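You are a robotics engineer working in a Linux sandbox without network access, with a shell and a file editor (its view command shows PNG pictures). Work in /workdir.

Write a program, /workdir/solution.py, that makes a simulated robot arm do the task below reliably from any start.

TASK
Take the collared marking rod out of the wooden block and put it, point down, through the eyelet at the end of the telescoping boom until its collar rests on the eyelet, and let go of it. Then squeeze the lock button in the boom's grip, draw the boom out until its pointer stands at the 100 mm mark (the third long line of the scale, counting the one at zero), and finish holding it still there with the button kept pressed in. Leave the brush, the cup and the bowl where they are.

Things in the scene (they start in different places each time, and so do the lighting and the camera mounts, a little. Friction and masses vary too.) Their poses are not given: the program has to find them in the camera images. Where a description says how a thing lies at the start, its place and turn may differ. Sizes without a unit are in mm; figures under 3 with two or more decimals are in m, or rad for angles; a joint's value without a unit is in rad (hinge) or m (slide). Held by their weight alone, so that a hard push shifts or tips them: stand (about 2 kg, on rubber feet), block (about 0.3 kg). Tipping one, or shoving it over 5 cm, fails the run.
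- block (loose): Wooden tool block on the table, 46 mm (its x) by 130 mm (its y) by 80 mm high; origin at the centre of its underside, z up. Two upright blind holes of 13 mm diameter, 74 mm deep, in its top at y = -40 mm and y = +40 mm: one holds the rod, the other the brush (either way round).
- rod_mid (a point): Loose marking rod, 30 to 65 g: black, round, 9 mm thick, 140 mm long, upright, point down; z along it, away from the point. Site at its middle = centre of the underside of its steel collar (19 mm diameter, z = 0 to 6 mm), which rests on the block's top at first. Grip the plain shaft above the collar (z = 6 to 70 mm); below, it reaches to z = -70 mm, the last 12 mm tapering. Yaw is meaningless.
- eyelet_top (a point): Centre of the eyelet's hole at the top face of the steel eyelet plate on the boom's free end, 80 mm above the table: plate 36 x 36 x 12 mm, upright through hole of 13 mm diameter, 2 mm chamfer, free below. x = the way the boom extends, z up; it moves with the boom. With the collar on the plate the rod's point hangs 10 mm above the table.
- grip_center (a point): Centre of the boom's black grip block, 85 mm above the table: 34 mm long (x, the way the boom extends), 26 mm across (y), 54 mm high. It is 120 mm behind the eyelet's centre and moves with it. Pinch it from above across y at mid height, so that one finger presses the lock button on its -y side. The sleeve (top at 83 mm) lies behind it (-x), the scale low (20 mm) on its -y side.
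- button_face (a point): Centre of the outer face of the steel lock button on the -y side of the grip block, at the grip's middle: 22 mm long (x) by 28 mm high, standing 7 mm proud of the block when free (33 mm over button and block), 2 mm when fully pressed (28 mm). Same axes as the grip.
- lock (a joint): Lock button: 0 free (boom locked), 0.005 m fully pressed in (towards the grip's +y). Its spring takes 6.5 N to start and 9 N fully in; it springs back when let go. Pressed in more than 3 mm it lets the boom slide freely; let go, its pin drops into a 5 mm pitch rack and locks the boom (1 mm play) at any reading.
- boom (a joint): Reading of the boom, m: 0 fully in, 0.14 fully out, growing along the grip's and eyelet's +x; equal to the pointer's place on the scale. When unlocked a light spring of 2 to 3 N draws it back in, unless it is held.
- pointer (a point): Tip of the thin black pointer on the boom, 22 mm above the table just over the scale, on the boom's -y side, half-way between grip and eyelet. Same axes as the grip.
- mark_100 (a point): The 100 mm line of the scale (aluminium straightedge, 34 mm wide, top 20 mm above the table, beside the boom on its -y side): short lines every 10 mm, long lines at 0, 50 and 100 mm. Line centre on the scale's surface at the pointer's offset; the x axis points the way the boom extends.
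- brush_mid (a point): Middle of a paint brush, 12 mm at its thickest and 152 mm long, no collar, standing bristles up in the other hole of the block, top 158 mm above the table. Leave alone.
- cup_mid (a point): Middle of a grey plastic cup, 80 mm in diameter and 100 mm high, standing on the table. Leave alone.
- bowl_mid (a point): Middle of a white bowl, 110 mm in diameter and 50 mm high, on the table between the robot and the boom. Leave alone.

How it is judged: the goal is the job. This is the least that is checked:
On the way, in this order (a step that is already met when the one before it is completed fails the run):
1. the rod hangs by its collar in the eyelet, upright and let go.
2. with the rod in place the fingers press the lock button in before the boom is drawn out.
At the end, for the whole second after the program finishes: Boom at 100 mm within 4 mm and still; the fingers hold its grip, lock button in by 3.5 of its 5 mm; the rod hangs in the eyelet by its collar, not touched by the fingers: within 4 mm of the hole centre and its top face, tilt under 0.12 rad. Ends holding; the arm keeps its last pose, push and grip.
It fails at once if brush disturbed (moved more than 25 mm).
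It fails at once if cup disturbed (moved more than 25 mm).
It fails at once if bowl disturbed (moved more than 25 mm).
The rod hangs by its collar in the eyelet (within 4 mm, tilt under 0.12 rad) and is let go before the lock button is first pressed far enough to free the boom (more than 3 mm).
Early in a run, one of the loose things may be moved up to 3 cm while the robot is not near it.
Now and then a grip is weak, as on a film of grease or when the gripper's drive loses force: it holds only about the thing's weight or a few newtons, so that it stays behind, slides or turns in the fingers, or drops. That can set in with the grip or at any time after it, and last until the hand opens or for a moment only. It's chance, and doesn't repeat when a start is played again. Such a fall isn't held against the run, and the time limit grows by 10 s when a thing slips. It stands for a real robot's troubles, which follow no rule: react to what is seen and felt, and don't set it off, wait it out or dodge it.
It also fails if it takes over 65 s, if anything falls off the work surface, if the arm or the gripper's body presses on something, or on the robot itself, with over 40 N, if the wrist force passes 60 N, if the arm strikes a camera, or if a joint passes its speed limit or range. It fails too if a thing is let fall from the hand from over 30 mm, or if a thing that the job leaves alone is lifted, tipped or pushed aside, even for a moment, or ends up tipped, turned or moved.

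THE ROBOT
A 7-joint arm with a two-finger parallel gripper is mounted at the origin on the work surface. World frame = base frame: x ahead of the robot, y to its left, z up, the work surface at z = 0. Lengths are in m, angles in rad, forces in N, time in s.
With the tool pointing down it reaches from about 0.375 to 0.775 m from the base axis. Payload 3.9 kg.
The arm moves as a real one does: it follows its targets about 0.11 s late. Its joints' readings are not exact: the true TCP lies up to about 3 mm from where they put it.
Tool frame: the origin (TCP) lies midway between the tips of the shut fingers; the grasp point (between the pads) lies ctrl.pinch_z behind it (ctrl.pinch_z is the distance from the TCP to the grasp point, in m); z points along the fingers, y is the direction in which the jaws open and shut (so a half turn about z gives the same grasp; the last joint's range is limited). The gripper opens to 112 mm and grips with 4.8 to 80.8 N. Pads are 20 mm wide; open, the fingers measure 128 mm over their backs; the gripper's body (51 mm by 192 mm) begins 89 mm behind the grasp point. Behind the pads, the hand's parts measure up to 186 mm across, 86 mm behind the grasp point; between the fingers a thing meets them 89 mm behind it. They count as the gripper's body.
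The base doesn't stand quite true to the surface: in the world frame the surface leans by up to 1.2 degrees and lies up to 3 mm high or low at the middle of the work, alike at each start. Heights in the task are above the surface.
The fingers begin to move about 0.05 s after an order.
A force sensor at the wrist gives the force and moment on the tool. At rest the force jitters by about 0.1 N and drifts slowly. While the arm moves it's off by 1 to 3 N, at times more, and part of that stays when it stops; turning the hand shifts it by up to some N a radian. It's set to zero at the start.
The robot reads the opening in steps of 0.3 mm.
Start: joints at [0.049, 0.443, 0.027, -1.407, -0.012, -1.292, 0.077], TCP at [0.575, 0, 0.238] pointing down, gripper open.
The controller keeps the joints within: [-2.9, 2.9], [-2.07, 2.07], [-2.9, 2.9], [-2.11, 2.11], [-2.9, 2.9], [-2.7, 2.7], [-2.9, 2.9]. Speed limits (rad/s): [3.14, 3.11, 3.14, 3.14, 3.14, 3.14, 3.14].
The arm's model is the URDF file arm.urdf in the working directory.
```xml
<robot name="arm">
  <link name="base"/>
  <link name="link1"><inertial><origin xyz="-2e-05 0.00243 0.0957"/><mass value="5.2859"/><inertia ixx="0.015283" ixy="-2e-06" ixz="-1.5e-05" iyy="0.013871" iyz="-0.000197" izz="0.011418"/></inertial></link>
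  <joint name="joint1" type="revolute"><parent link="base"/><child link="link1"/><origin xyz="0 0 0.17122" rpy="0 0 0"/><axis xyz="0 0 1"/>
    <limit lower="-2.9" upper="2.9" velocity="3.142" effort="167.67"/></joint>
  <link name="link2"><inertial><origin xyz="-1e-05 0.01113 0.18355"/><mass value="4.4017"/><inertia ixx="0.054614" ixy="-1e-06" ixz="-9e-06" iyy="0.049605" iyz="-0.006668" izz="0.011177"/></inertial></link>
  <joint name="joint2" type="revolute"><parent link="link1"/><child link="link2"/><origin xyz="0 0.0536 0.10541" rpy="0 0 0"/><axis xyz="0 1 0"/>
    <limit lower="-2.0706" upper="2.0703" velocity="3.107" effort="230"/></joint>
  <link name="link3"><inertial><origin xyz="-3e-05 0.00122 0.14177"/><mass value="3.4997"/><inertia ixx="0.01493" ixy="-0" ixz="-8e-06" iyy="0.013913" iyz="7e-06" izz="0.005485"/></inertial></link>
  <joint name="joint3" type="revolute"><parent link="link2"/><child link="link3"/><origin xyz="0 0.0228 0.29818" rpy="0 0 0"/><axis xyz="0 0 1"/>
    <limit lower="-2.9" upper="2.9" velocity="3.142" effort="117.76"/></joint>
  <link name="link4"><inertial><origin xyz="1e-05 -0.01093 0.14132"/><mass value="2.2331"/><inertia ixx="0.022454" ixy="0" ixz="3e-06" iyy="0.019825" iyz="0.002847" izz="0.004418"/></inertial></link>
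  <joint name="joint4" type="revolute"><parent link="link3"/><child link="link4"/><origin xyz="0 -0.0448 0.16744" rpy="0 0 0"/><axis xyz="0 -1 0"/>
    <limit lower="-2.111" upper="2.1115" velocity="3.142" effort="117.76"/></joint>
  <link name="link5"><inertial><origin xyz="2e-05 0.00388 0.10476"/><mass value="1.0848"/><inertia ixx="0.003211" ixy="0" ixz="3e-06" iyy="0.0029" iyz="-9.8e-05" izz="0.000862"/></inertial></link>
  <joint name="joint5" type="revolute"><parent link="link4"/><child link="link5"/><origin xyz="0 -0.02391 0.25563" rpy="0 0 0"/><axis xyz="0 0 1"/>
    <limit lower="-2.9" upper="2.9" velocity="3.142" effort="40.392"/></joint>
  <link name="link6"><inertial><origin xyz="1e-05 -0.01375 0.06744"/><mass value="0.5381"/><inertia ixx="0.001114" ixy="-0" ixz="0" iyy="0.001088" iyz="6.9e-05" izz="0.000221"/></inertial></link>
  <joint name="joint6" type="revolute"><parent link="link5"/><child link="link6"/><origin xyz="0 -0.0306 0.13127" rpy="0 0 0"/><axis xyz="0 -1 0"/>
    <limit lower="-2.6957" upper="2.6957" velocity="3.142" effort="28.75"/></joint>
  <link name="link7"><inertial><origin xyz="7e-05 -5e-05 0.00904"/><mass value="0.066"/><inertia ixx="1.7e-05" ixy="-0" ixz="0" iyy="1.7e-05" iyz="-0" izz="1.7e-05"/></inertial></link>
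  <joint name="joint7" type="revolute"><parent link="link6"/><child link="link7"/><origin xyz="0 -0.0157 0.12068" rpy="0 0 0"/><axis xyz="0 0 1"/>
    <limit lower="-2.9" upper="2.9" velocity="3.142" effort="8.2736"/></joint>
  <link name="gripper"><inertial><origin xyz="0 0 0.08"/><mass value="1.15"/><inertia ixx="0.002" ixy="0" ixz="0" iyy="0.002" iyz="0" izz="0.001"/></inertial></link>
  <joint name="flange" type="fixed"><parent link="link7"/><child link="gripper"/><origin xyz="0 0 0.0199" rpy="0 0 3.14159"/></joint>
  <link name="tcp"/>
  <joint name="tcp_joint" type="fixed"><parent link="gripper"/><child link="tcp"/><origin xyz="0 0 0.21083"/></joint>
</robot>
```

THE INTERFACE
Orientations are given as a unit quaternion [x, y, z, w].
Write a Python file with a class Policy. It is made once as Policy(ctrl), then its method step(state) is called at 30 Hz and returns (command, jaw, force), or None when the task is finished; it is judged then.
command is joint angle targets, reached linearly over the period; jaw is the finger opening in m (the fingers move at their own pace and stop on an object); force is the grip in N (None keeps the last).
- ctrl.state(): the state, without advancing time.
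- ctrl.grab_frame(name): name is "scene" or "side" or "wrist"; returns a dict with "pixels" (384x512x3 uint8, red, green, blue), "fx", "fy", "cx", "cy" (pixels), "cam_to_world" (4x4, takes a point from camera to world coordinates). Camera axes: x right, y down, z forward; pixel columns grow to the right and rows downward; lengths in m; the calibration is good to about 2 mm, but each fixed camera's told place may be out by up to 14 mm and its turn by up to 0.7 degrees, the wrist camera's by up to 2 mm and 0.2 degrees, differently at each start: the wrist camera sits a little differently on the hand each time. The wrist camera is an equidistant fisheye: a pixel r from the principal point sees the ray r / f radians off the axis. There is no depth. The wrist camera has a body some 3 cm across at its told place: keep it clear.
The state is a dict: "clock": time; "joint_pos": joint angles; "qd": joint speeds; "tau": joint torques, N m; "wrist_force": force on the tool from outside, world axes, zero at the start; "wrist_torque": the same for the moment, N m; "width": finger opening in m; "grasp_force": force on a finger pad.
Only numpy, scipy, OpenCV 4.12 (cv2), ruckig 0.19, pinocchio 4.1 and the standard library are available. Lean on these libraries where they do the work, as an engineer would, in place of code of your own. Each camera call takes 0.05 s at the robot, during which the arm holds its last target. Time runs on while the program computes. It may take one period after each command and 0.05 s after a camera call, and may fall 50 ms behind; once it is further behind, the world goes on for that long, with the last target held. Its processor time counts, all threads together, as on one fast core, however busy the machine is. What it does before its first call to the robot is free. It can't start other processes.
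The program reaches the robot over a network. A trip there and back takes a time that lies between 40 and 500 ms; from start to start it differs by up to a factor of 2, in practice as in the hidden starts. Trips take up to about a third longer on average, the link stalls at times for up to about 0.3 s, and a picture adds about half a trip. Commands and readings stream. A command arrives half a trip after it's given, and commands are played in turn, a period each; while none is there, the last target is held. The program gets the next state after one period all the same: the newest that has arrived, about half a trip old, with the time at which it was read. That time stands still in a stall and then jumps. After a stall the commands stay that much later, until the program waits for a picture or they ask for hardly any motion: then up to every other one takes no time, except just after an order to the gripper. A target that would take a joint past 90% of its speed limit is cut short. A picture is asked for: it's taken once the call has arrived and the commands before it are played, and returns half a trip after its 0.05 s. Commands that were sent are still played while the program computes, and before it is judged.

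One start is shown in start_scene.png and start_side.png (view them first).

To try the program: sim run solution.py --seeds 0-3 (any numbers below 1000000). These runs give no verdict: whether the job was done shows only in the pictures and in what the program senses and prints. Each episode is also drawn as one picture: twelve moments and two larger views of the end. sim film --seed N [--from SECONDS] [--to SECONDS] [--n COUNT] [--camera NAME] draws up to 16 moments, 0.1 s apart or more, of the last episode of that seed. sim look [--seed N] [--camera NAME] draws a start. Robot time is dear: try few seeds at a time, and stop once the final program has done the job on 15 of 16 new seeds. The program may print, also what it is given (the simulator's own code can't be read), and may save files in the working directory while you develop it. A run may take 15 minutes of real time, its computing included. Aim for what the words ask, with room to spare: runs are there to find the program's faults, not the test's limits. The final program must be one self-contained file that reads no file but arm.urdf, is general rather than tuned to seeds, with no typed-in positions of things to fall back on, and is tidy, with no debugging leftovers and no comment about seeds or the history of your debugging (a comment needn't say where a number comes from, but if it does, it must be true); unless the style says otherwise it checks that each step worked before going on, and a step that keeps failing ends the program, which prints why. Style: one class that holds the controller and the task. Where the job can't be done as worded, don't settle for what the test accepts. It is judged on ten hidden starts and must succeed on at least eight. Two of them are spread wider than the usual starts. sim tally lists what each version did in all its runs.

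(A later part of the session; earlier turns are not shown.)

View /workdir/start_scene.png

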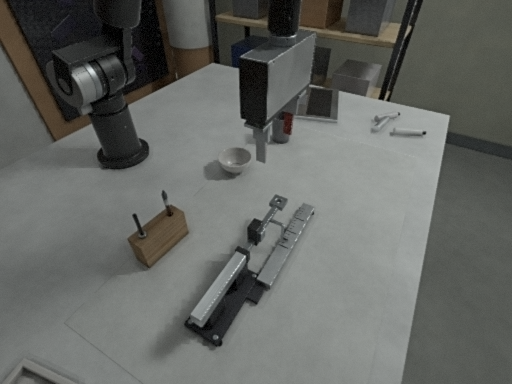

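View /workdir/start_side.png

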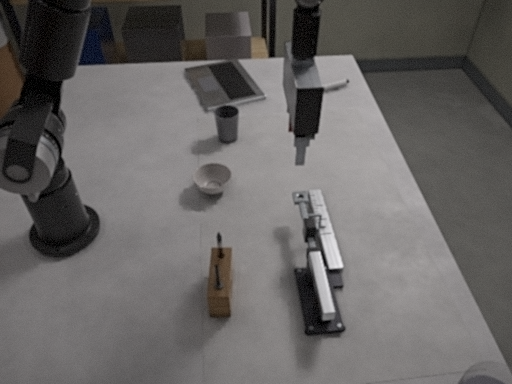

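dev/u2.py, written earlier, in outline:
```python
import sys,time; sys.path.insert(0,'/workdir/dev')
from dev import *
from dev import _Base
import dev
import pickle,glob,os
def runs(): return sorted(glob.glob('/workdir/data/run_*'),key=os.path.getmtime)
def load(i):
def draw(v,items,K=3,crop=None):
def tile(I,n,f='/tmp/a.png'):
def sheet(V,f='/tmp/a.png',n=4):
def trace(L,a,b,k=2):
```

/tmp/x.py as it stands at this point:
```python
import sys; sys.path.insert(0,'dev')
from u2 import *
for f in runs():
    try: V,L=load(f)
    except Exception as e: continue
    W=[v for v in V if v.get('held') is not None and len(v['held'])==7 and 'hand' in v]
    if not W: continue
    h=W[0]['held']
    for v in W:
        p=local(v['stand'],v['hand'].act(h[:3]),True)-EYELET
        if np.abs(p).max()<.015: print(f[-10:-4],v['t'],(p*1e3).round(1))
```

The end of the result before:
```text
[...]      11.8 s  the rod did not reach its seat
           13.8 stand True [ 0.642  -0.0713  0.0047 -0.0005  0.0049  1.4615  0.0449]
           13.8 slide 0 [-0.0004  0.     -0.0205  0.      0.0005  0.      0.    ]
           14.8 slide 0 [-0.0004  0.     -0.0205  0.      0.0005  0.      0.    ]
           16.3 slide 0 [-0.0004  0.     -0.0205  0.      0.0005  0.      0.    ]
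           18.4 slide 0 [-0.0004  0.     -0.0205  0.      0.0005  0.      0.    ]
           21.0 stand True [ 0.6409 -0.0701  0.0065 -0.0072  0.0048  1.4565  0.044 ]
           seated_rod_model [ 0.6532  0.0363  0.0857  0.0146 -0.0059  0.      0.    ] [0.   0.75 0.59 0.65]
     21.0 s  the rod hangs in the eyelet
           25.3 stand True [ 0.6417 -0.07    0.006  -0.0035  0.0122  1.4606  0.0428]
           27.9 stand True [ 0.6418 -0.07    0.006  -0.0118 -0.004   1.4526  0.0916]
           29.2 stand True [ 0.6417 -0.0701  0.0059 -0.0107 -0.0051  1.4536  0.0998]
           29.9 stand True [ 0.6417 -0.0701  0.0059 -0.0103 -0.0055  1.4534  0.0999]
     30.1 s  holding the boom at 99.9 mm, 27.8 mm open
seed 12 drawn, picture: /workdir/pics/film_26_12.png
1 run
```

```bash
cd /workdir; cat > /tmp/x.py <<'EOF'
import sys; sys.path.insert(0,'dev')
from u2 import *
V,L=load('data/run_219442870.pkl'); I=[]
for i,v in enumerate(V[:-1]):
    if 31<v['t']<39:
        s=V[i+1]['stand']; print(i,v['t'],s,(local(s,v['hand'].translation)[0]-GRIP_CENTRE[0])*1e3)
        I.append(draw(v,[(stand_model,s)],2)[100:700,300:900])
V,_=load('data/run_219774166.pkl')
I.append(draw(V[-1],[(stand_model,V[-1]['stand'])],2)[100:700,300:900]); 
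I.append(draw(V[-1],[],2)[100:700,300:900]); I.append(draw(V[7],[(stand_model,V[8]['stand'])],2)[100:700,300:900])
tile(I,3)
trace(L,31,40,4)
EOF
python /tmp/x.py
```

View /tmp/a.png

```text
17 31.6167 [ 0.6087 -0.1083  0.0024 -0.0003  0.005   1.8152  0.062 ] 62.777340590263684
18 33.8833 [ 0.6089 -0.1084  0.0024  0.0039  0.0039  1.818   0.1015] 99.86633775444363
19 34.7417 [ 0.6091 -0.1086  0.0023 -0.0066  0.0016  1.8174  0.1054] 99.33471549555262
20 35.8833 [ 0.6066 -0.1074  0.0026 -0.0008  0.006   1.8196  0.0925] 93.43584338503786
21 37.8167 [ 0.6077 -0.1069  0.0018 -0.0036  0.0027  1.8185  0.1011] 95.0866782750919
22 38.4667 [ 0.6072 -0.1067  0.0022  0.0006  0.0028  1.8157  0.0946] 95.08059287802209
31.02 [ 609.8 -105.2   72.6] [ 0.8 -1.6 -1.1] [-3.1 -3.3 15.6] 27.8 18.0 29.9
31.14 [ 609.8 -105.2   72.6] [ 0.8 -1.6 -1.1] [-3.  -3.4 15.4] 27.8 18.0 29.9
31.28 [ 609.8 -105.2   72.6] [ 0.8 -1.6 -1.1] [-2.7 -3.  15.4] 27.8 18.0 29.9
31.42 [ 609.8 -105.2   72.6] [ 0.8 -1.6 -1.1] [-3.1 -3.1 15.3] 27.8 18.0 29.9
31.55 [ 609.8 -105.2   72.6] [ 0.8 -1.6 -1.1] [-3.1 -3.2 15.3] 27.8 18.0 29.9
31.88 [ 609.8 -105.2   72.6] [ 0.9 -1.9 -1.1] [-3.1 -2.9 15.5] 27.8 18.0 29.9
32.02 [ 609.8 -105.2   72.6] [ 1.4 -3.9 -1.1] [-3.  -3.3 15.3] 27.8 18.0 29.9
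32.15 [ 609.6 -104.9   72.7] [ 2.1 -7.1 -1.1] [ 2.1 -2.8 10.6] 27.8 18.0 29.9
32.28 [ 608.9 -102.2   72.6] [ 2.4 -8.3 -1.1] [ 2.1 -2.4 10.7] 27.8 18.0 29.9
32.42 [608.  -98.3  72.6] [ 2.4 -8.3 -1.1] [ 2.3 -3.  10.5] 27.8 18.0 29.9
32.55 [607.  -94.4  72.6] [ 2.3 -8.3 -1.1] [ 2.4 -3.   9.9] 27.8 18.0 29.9
32.68 [606.  -90.5  72.6] [ 2.3 -8.3 -1.1] [ 1.7 -2.  10.8] 27.8 18.0 29.9
32.82 [605.  -86.6  72.6] [ 2.3 -8.3 -1.2] [ 1.8 -2.9 10.4] 27.8 18.0 29.9
32.94 [604.1 -83.   72.6] [ 2.4 -8.5 -1.2] [ 2.1 -2.7 10.6] 27.8 18.0 29.9
33.08 [603.  -78.9  72.6] [ 2.3 -8.2 -1.2] [ 2.1 -2.7 10.8] 27.8 18.0 29.9
33.22 [602.1 -75.   72.6] [ 2.  -7.  -1.2] [ 1.7 -2.6 11.3] 27.8 18.0 29.9
33.35 [601.3 -71.8  72.5] [ 1.5 -5.1 -1.2] [ 1.5 -2.4 10.2] 27.8 18.0 29.9
33.48 [600.8 -70.   72.5] [ 1.  -3.3 -1.2] [ 1.4 -2.6  9.8] 27.8 18.0 29.9
33.62 [600.7 -69.7  72.5] [ 0.9 -3.  -1.2] [ 1.8 -2.9 10.1] 27.8 18.0 29.9
33.74 [600.7 -69.7  72.5] [ 0.9 -3.  -1.2] [ 1.9 -2.9 10.3] 27.8 18.0 29.9
33.88 [600.7 -69.7  72.5] [ 0.9 -3.  -1.2] [ 1.4 -2.8 10.2] 27.8 18.0 29.9
34.13 [600.7 -69.7  72.5] [ 0.7 -2.  -1.2] [ 1.8 -2.5 10.2] 27.8 18.0 29.9
34.27 [600.7 -69.7  72.5] [ 0.6 -1.5 -1.2] [ 1.8 -2.7 10.1] 27.8 18.0 29.9
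34.40 [600.7 -69.7  72.5] [ 0.6 -1.5 -1.2] [ 1.7 -3.1 10.1] 27.8 18.0 29.9
34.54 [600.7 -69.7  72.5] [ 0.6 -1.5 -1.2] [ 1.6 -2.8 10.1] 27.8 18.0 29.9
34.67 [600.7 -69.7  72.5] [ 0.6 -1.5 -1.2] [ 1.5 -2.7 10.1] 27.8 18.0 29.9
34.98 [600.7 -69.7  72.5] [ 0.5 -1.2 -1.2] [ 1.8 -2.9 10.2] 27.8 18.0 29.9
35.11 [600.7 -69.7  72.5] [-0.   0.7 -1.2] [ 1.5 -2.9 10.1] 27.8 18.0 29.9
35.25 [600.7 -69.7  72.5] [-0.6  3.  -1.2] [ 1.3 -2.6 10. ] 27.8 18.0 29.9
35.38 [600.7 -70.   72.5] [-0.7  3.4 -1.3] [ 3.7 -1.4  8.6] 27.8 18.0 29.9
35.52 [601.1 -71.2  72.7] [-0.4  2.2 -1.1] [ 6.2 -0.4 -3.4] 27.8 18.0 30.0
35.65 [601.  -72.7  72.8] [-0.4  0.7 -1. ] [ 3.5 -0.8 -7.9] 27.8 18.0 30.0
35.78 [600.4 -74.   72.9] [-1.1 -0.5 -0.9] [  2.   -1.4 -11.1] 27.8 18.0 30.0
36.08 [600.7 -74.8  73.6] [-0.7 -1.4 -0. ] [  1.8  -2.1 -12.4] 27.8 18.0 30.0
36.22 [601.  -74.6  73.7] [-0.5 -1.2  0.7] [  2.1  -2.8 -12.8] 27.8 18.0 30.0
36.36 [601.1 -74.2  73.7] [-0.4 -0.8  1.3] [  1.5  -2.7 -12.7] 27.8 18.0 30.0
36.49 [601.1 -74.   73.5] [-0.4 -0.6  1.8] [  1.9  -2.6 -11.9] 27.8 18.0 30.0
36.62 [600.8 -73.9  72.8] [-0.7 -0.5  1.7] [-2.1 -2.5 -4.3] 27.8 18.0 30.0
36.76 [600.8 -74.   72.7] [-0.7 -0.5  2.2] [-3.3 -2.7  1.4] 27.8 18.0 30.0
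36.88 [600.8 -74.   72.7] [-0.4 -1.7  2.4] [-5.7 -3.5  6.9] 27.8 18.0 30.0
37.02 [600.8 -74.   72.7] [ 0.4 -4.4  2.4] [-6.7 -3.8  7.8] 27.8 18.0 30.0
37.16 [600.8 -74.1  72.6] [ 1.2 -6.9  2.4] [-8.1 -3.9 11.2] 27.8 18.0 30.0
37.28 [600.6 -73.6  72.4] [ 1.3 -7.3  2.2] [-9.7 -5.  26. ] 27.8 18.0 30.0
37.42 [600.3 -72.5  72.3] [ 1.  -6.2  2.1] [-12.2  -6.3  36.9] 27.8 18.0 29.9
37.56 [600.3 -72.4  72.3] [ 1.  -6.1  2. ] [-12.5  -6.1  38.2] 27.8 18.0 29.9
37.69 [600.3 -72.4  72.3] [ 1.  -6.1  2. ] [-12.4  -6.1  38.2] 27.8 18.0 29.9
37.82 [600.3 -72.4  72.3] [ 1.  -6.1  2. ] [-12.5  -6.1  38.4] 27.8 18.0 29.9
38.08 [600.3 -72.4  72.3] [ 1.  -6.1  2. ] [-12.5  -6.   38.3] 27.8 18.0 29.9
38.21 [600.3 -72.4  72.3] [ 1.  -6.1  2. ] [-12.6  -6.3  38.3] 27.8 18.0 29.9
38.34 [600.3 -72.4  72.3] [ 1.  -6.1  2. ] [-12.7  -6.3  38.1] 27.8 18.0 29.9
38.47 [600.3 -72.4  72.3] [ 1.  -6.1  2. ] [-12.5  -6.4  38.1] 27.8 18.0 29.9
38.77 [600.3 -72.4  72.3] [ 1.  -6.1  2. ] [-12.5  -6.4  38.2] 27.8 18.0 29.9
38.90 [600.3 -72.4  72.3] [ 1.  -6.1  2. ] [-12.5  -6.2  38.2] 27.8 18.0 29.9
39.04 [600.3 -72.4  72.3] [ 1.  -6.1  2. ] [-13.   -6.1  38.2] 27.8 18.0 29.9
39.17 [600.3 -72.4  72.3] [ 1.  -6.1  2. ] [-12.7  -6.5  38. ] 27.8 18.0 29.9
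39.48 [600.3 -72.4  72.3] [ 1.  -6.1  2. ] [-12.7  -6.3  38.4] 27.8 18.0 29.9
39.61 [600.3 -72.4  72.3] [ 1.  -6.1  2. ] [-12.6  -6.1  38.6] 27.8 18.0 29.9
39.75 [600.3 -72.4  72.3] [ 1.  -6.1  2. ] [-12.8  -5.9  38.2] 27.8 18.0 29.9
39.88 [600.3 -72.4  72.3] [ 1.  -6.1  2. ] [-12.6  -6.1  38.4] 27.8 18.0 29.9
```

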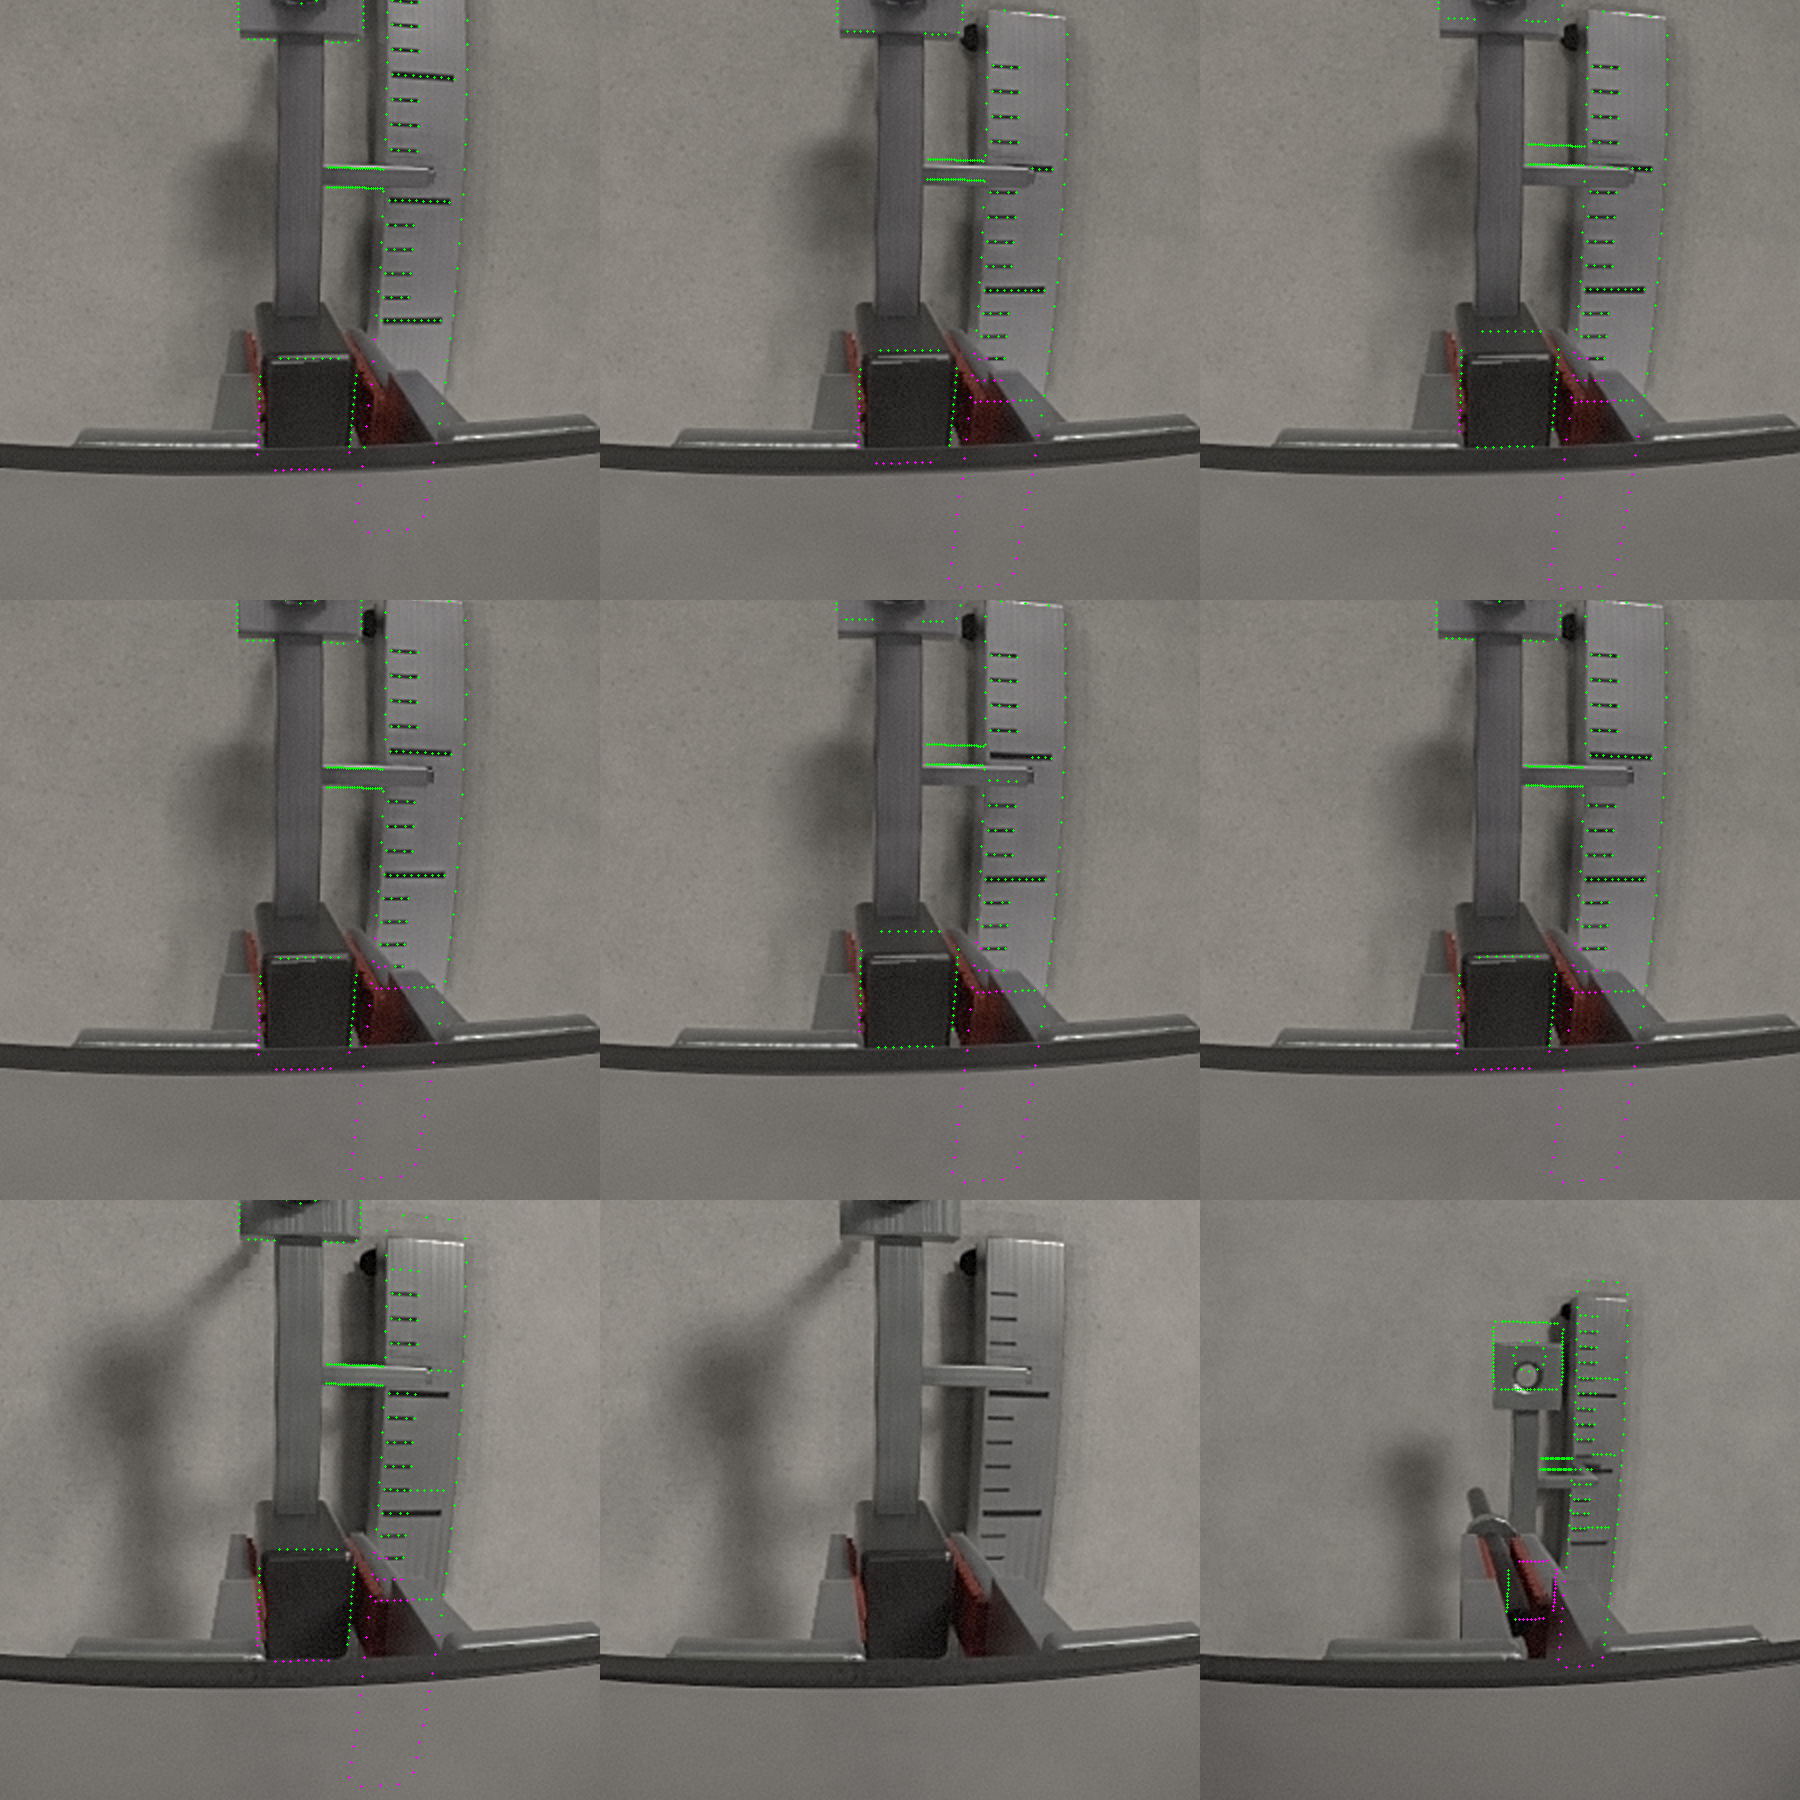

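```bash
cd /workdir; cat > dev/t11.py <<'EOF'
import sys; sys.path.insert(0,'dev')
from u2 import *
from multiprocessing import Pool
def go(f):
    try: V,L=load(f)
    except Exception as e: return ''
    out=[];I=[]
    for i,v in enumerate(V):
        if 'hand' in v and v.get('stand') is not None and len(v['stand'])==7 and abs(v['width']-.028)<.0012:
            p=pol(v); ok=p.see_stand(v,True); s=p.stand
            out.append(f"{s[6]*1e3:.0f}:{(s[6]-local(s,v['hand'].translation)[0]+GRIP_CENTRE[0])*1e3:+.1f}"+('' if ok else '!'))
    return f[-10:-4]+' '+' '.join(out) if out else ''
with Pool(4) as P:
    for r in P.map(go,runs()):
        if r: print(r)
EOF
python dev/t11.py; cat > /tmp/x.py <<'EOF'
import sys; sys.path.insert(0,'dev')
from u2 import *
I=[]
for f in runs():
    try: V,L=load(f)
    except Exception as e: continue
    v=V[-1]
    if 'hand' in v and abs(v['width']-.028)<.0012: I.append(draw(v,[],3)[90:870,600:1040][::1]); 
tile([cv2.resize(i,None,fx=.7,fy=.7,interpolation=cv2.INTER_AREA) for i in I],6)
EOF
python /tmp/x.py
```

View /tmp/a.png

```text
163321 47:+0.1 76:+0.1 88:+0.1
872652 27:+0.2 104:+0.4 103:+0.6 98:+0.1 102:+0.7 102:+0.7
872660 32:-0.7 98:-0.1 102:+0.0 102:+0.0
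872647 52:+0.3 57:-0.1 102:+0.8 102:+0.8 97:+1.3 98:+2.4 99:+2.3 101:+2.3 100:+1.2 101:+1.3 102:+2.2
479318 33:+1.2 76:+0.6 100:+0.3
479638 18:-0.0 61:+0.1 100:+0.1 100:+0.2
479449 53:+0.9 97:+0.8 101:+0.7
479652 28:+1.0 72:+1.0 101:+0.3 101:+0.4
058948 54:+0.1 98:+0.2 100:+0.2 100:+0.1
059113 13:+0.4 57:+0.3 100:+0.6 100:+0.6
058981 9:-0.3 53:-0.3 97:-0.3 100:-0.2 101:+0.2 100:-0.3 101:+0.2 100:-0.2 101:+0.2 100:-0.3 100:-0.3
749987 48:-0.0 98:-0.0 99:-1.0 100:-0.0
843852 14:-0.1 62:-0.0 100:+0.1 100:+0.1
027468 -1:-0.9 46:-0.9 96:-0.9 100:-0.9 100:-0.9
442870 -0:+0.1 47:+0.1 73:+5.0 74:+6.1 62:-0.8 102:+1.7 105:+6.1 92:-0.9 101:+6.0 95:-0.5 95:-0.5 95:-0.4 95:-0.4 95:-0.5 93:-0.0 99:-0.0 100:-0.1 100:-0.1
592983 19:-0.1 68:+0.0 100:+0.0 100:+0.1
681742 32:+0.1 72:+0.7 100:+1.4 99:+0.4 100:+1.4 99:+0.4 100:+1.4 99:+0.4 100:+1.4 99:+0.4 100:+1.4 97:+0.6 100:+0.6 100:+0.6
774166 43:+0.2 92:+0.5 100:+0.4 100:+0.4
```

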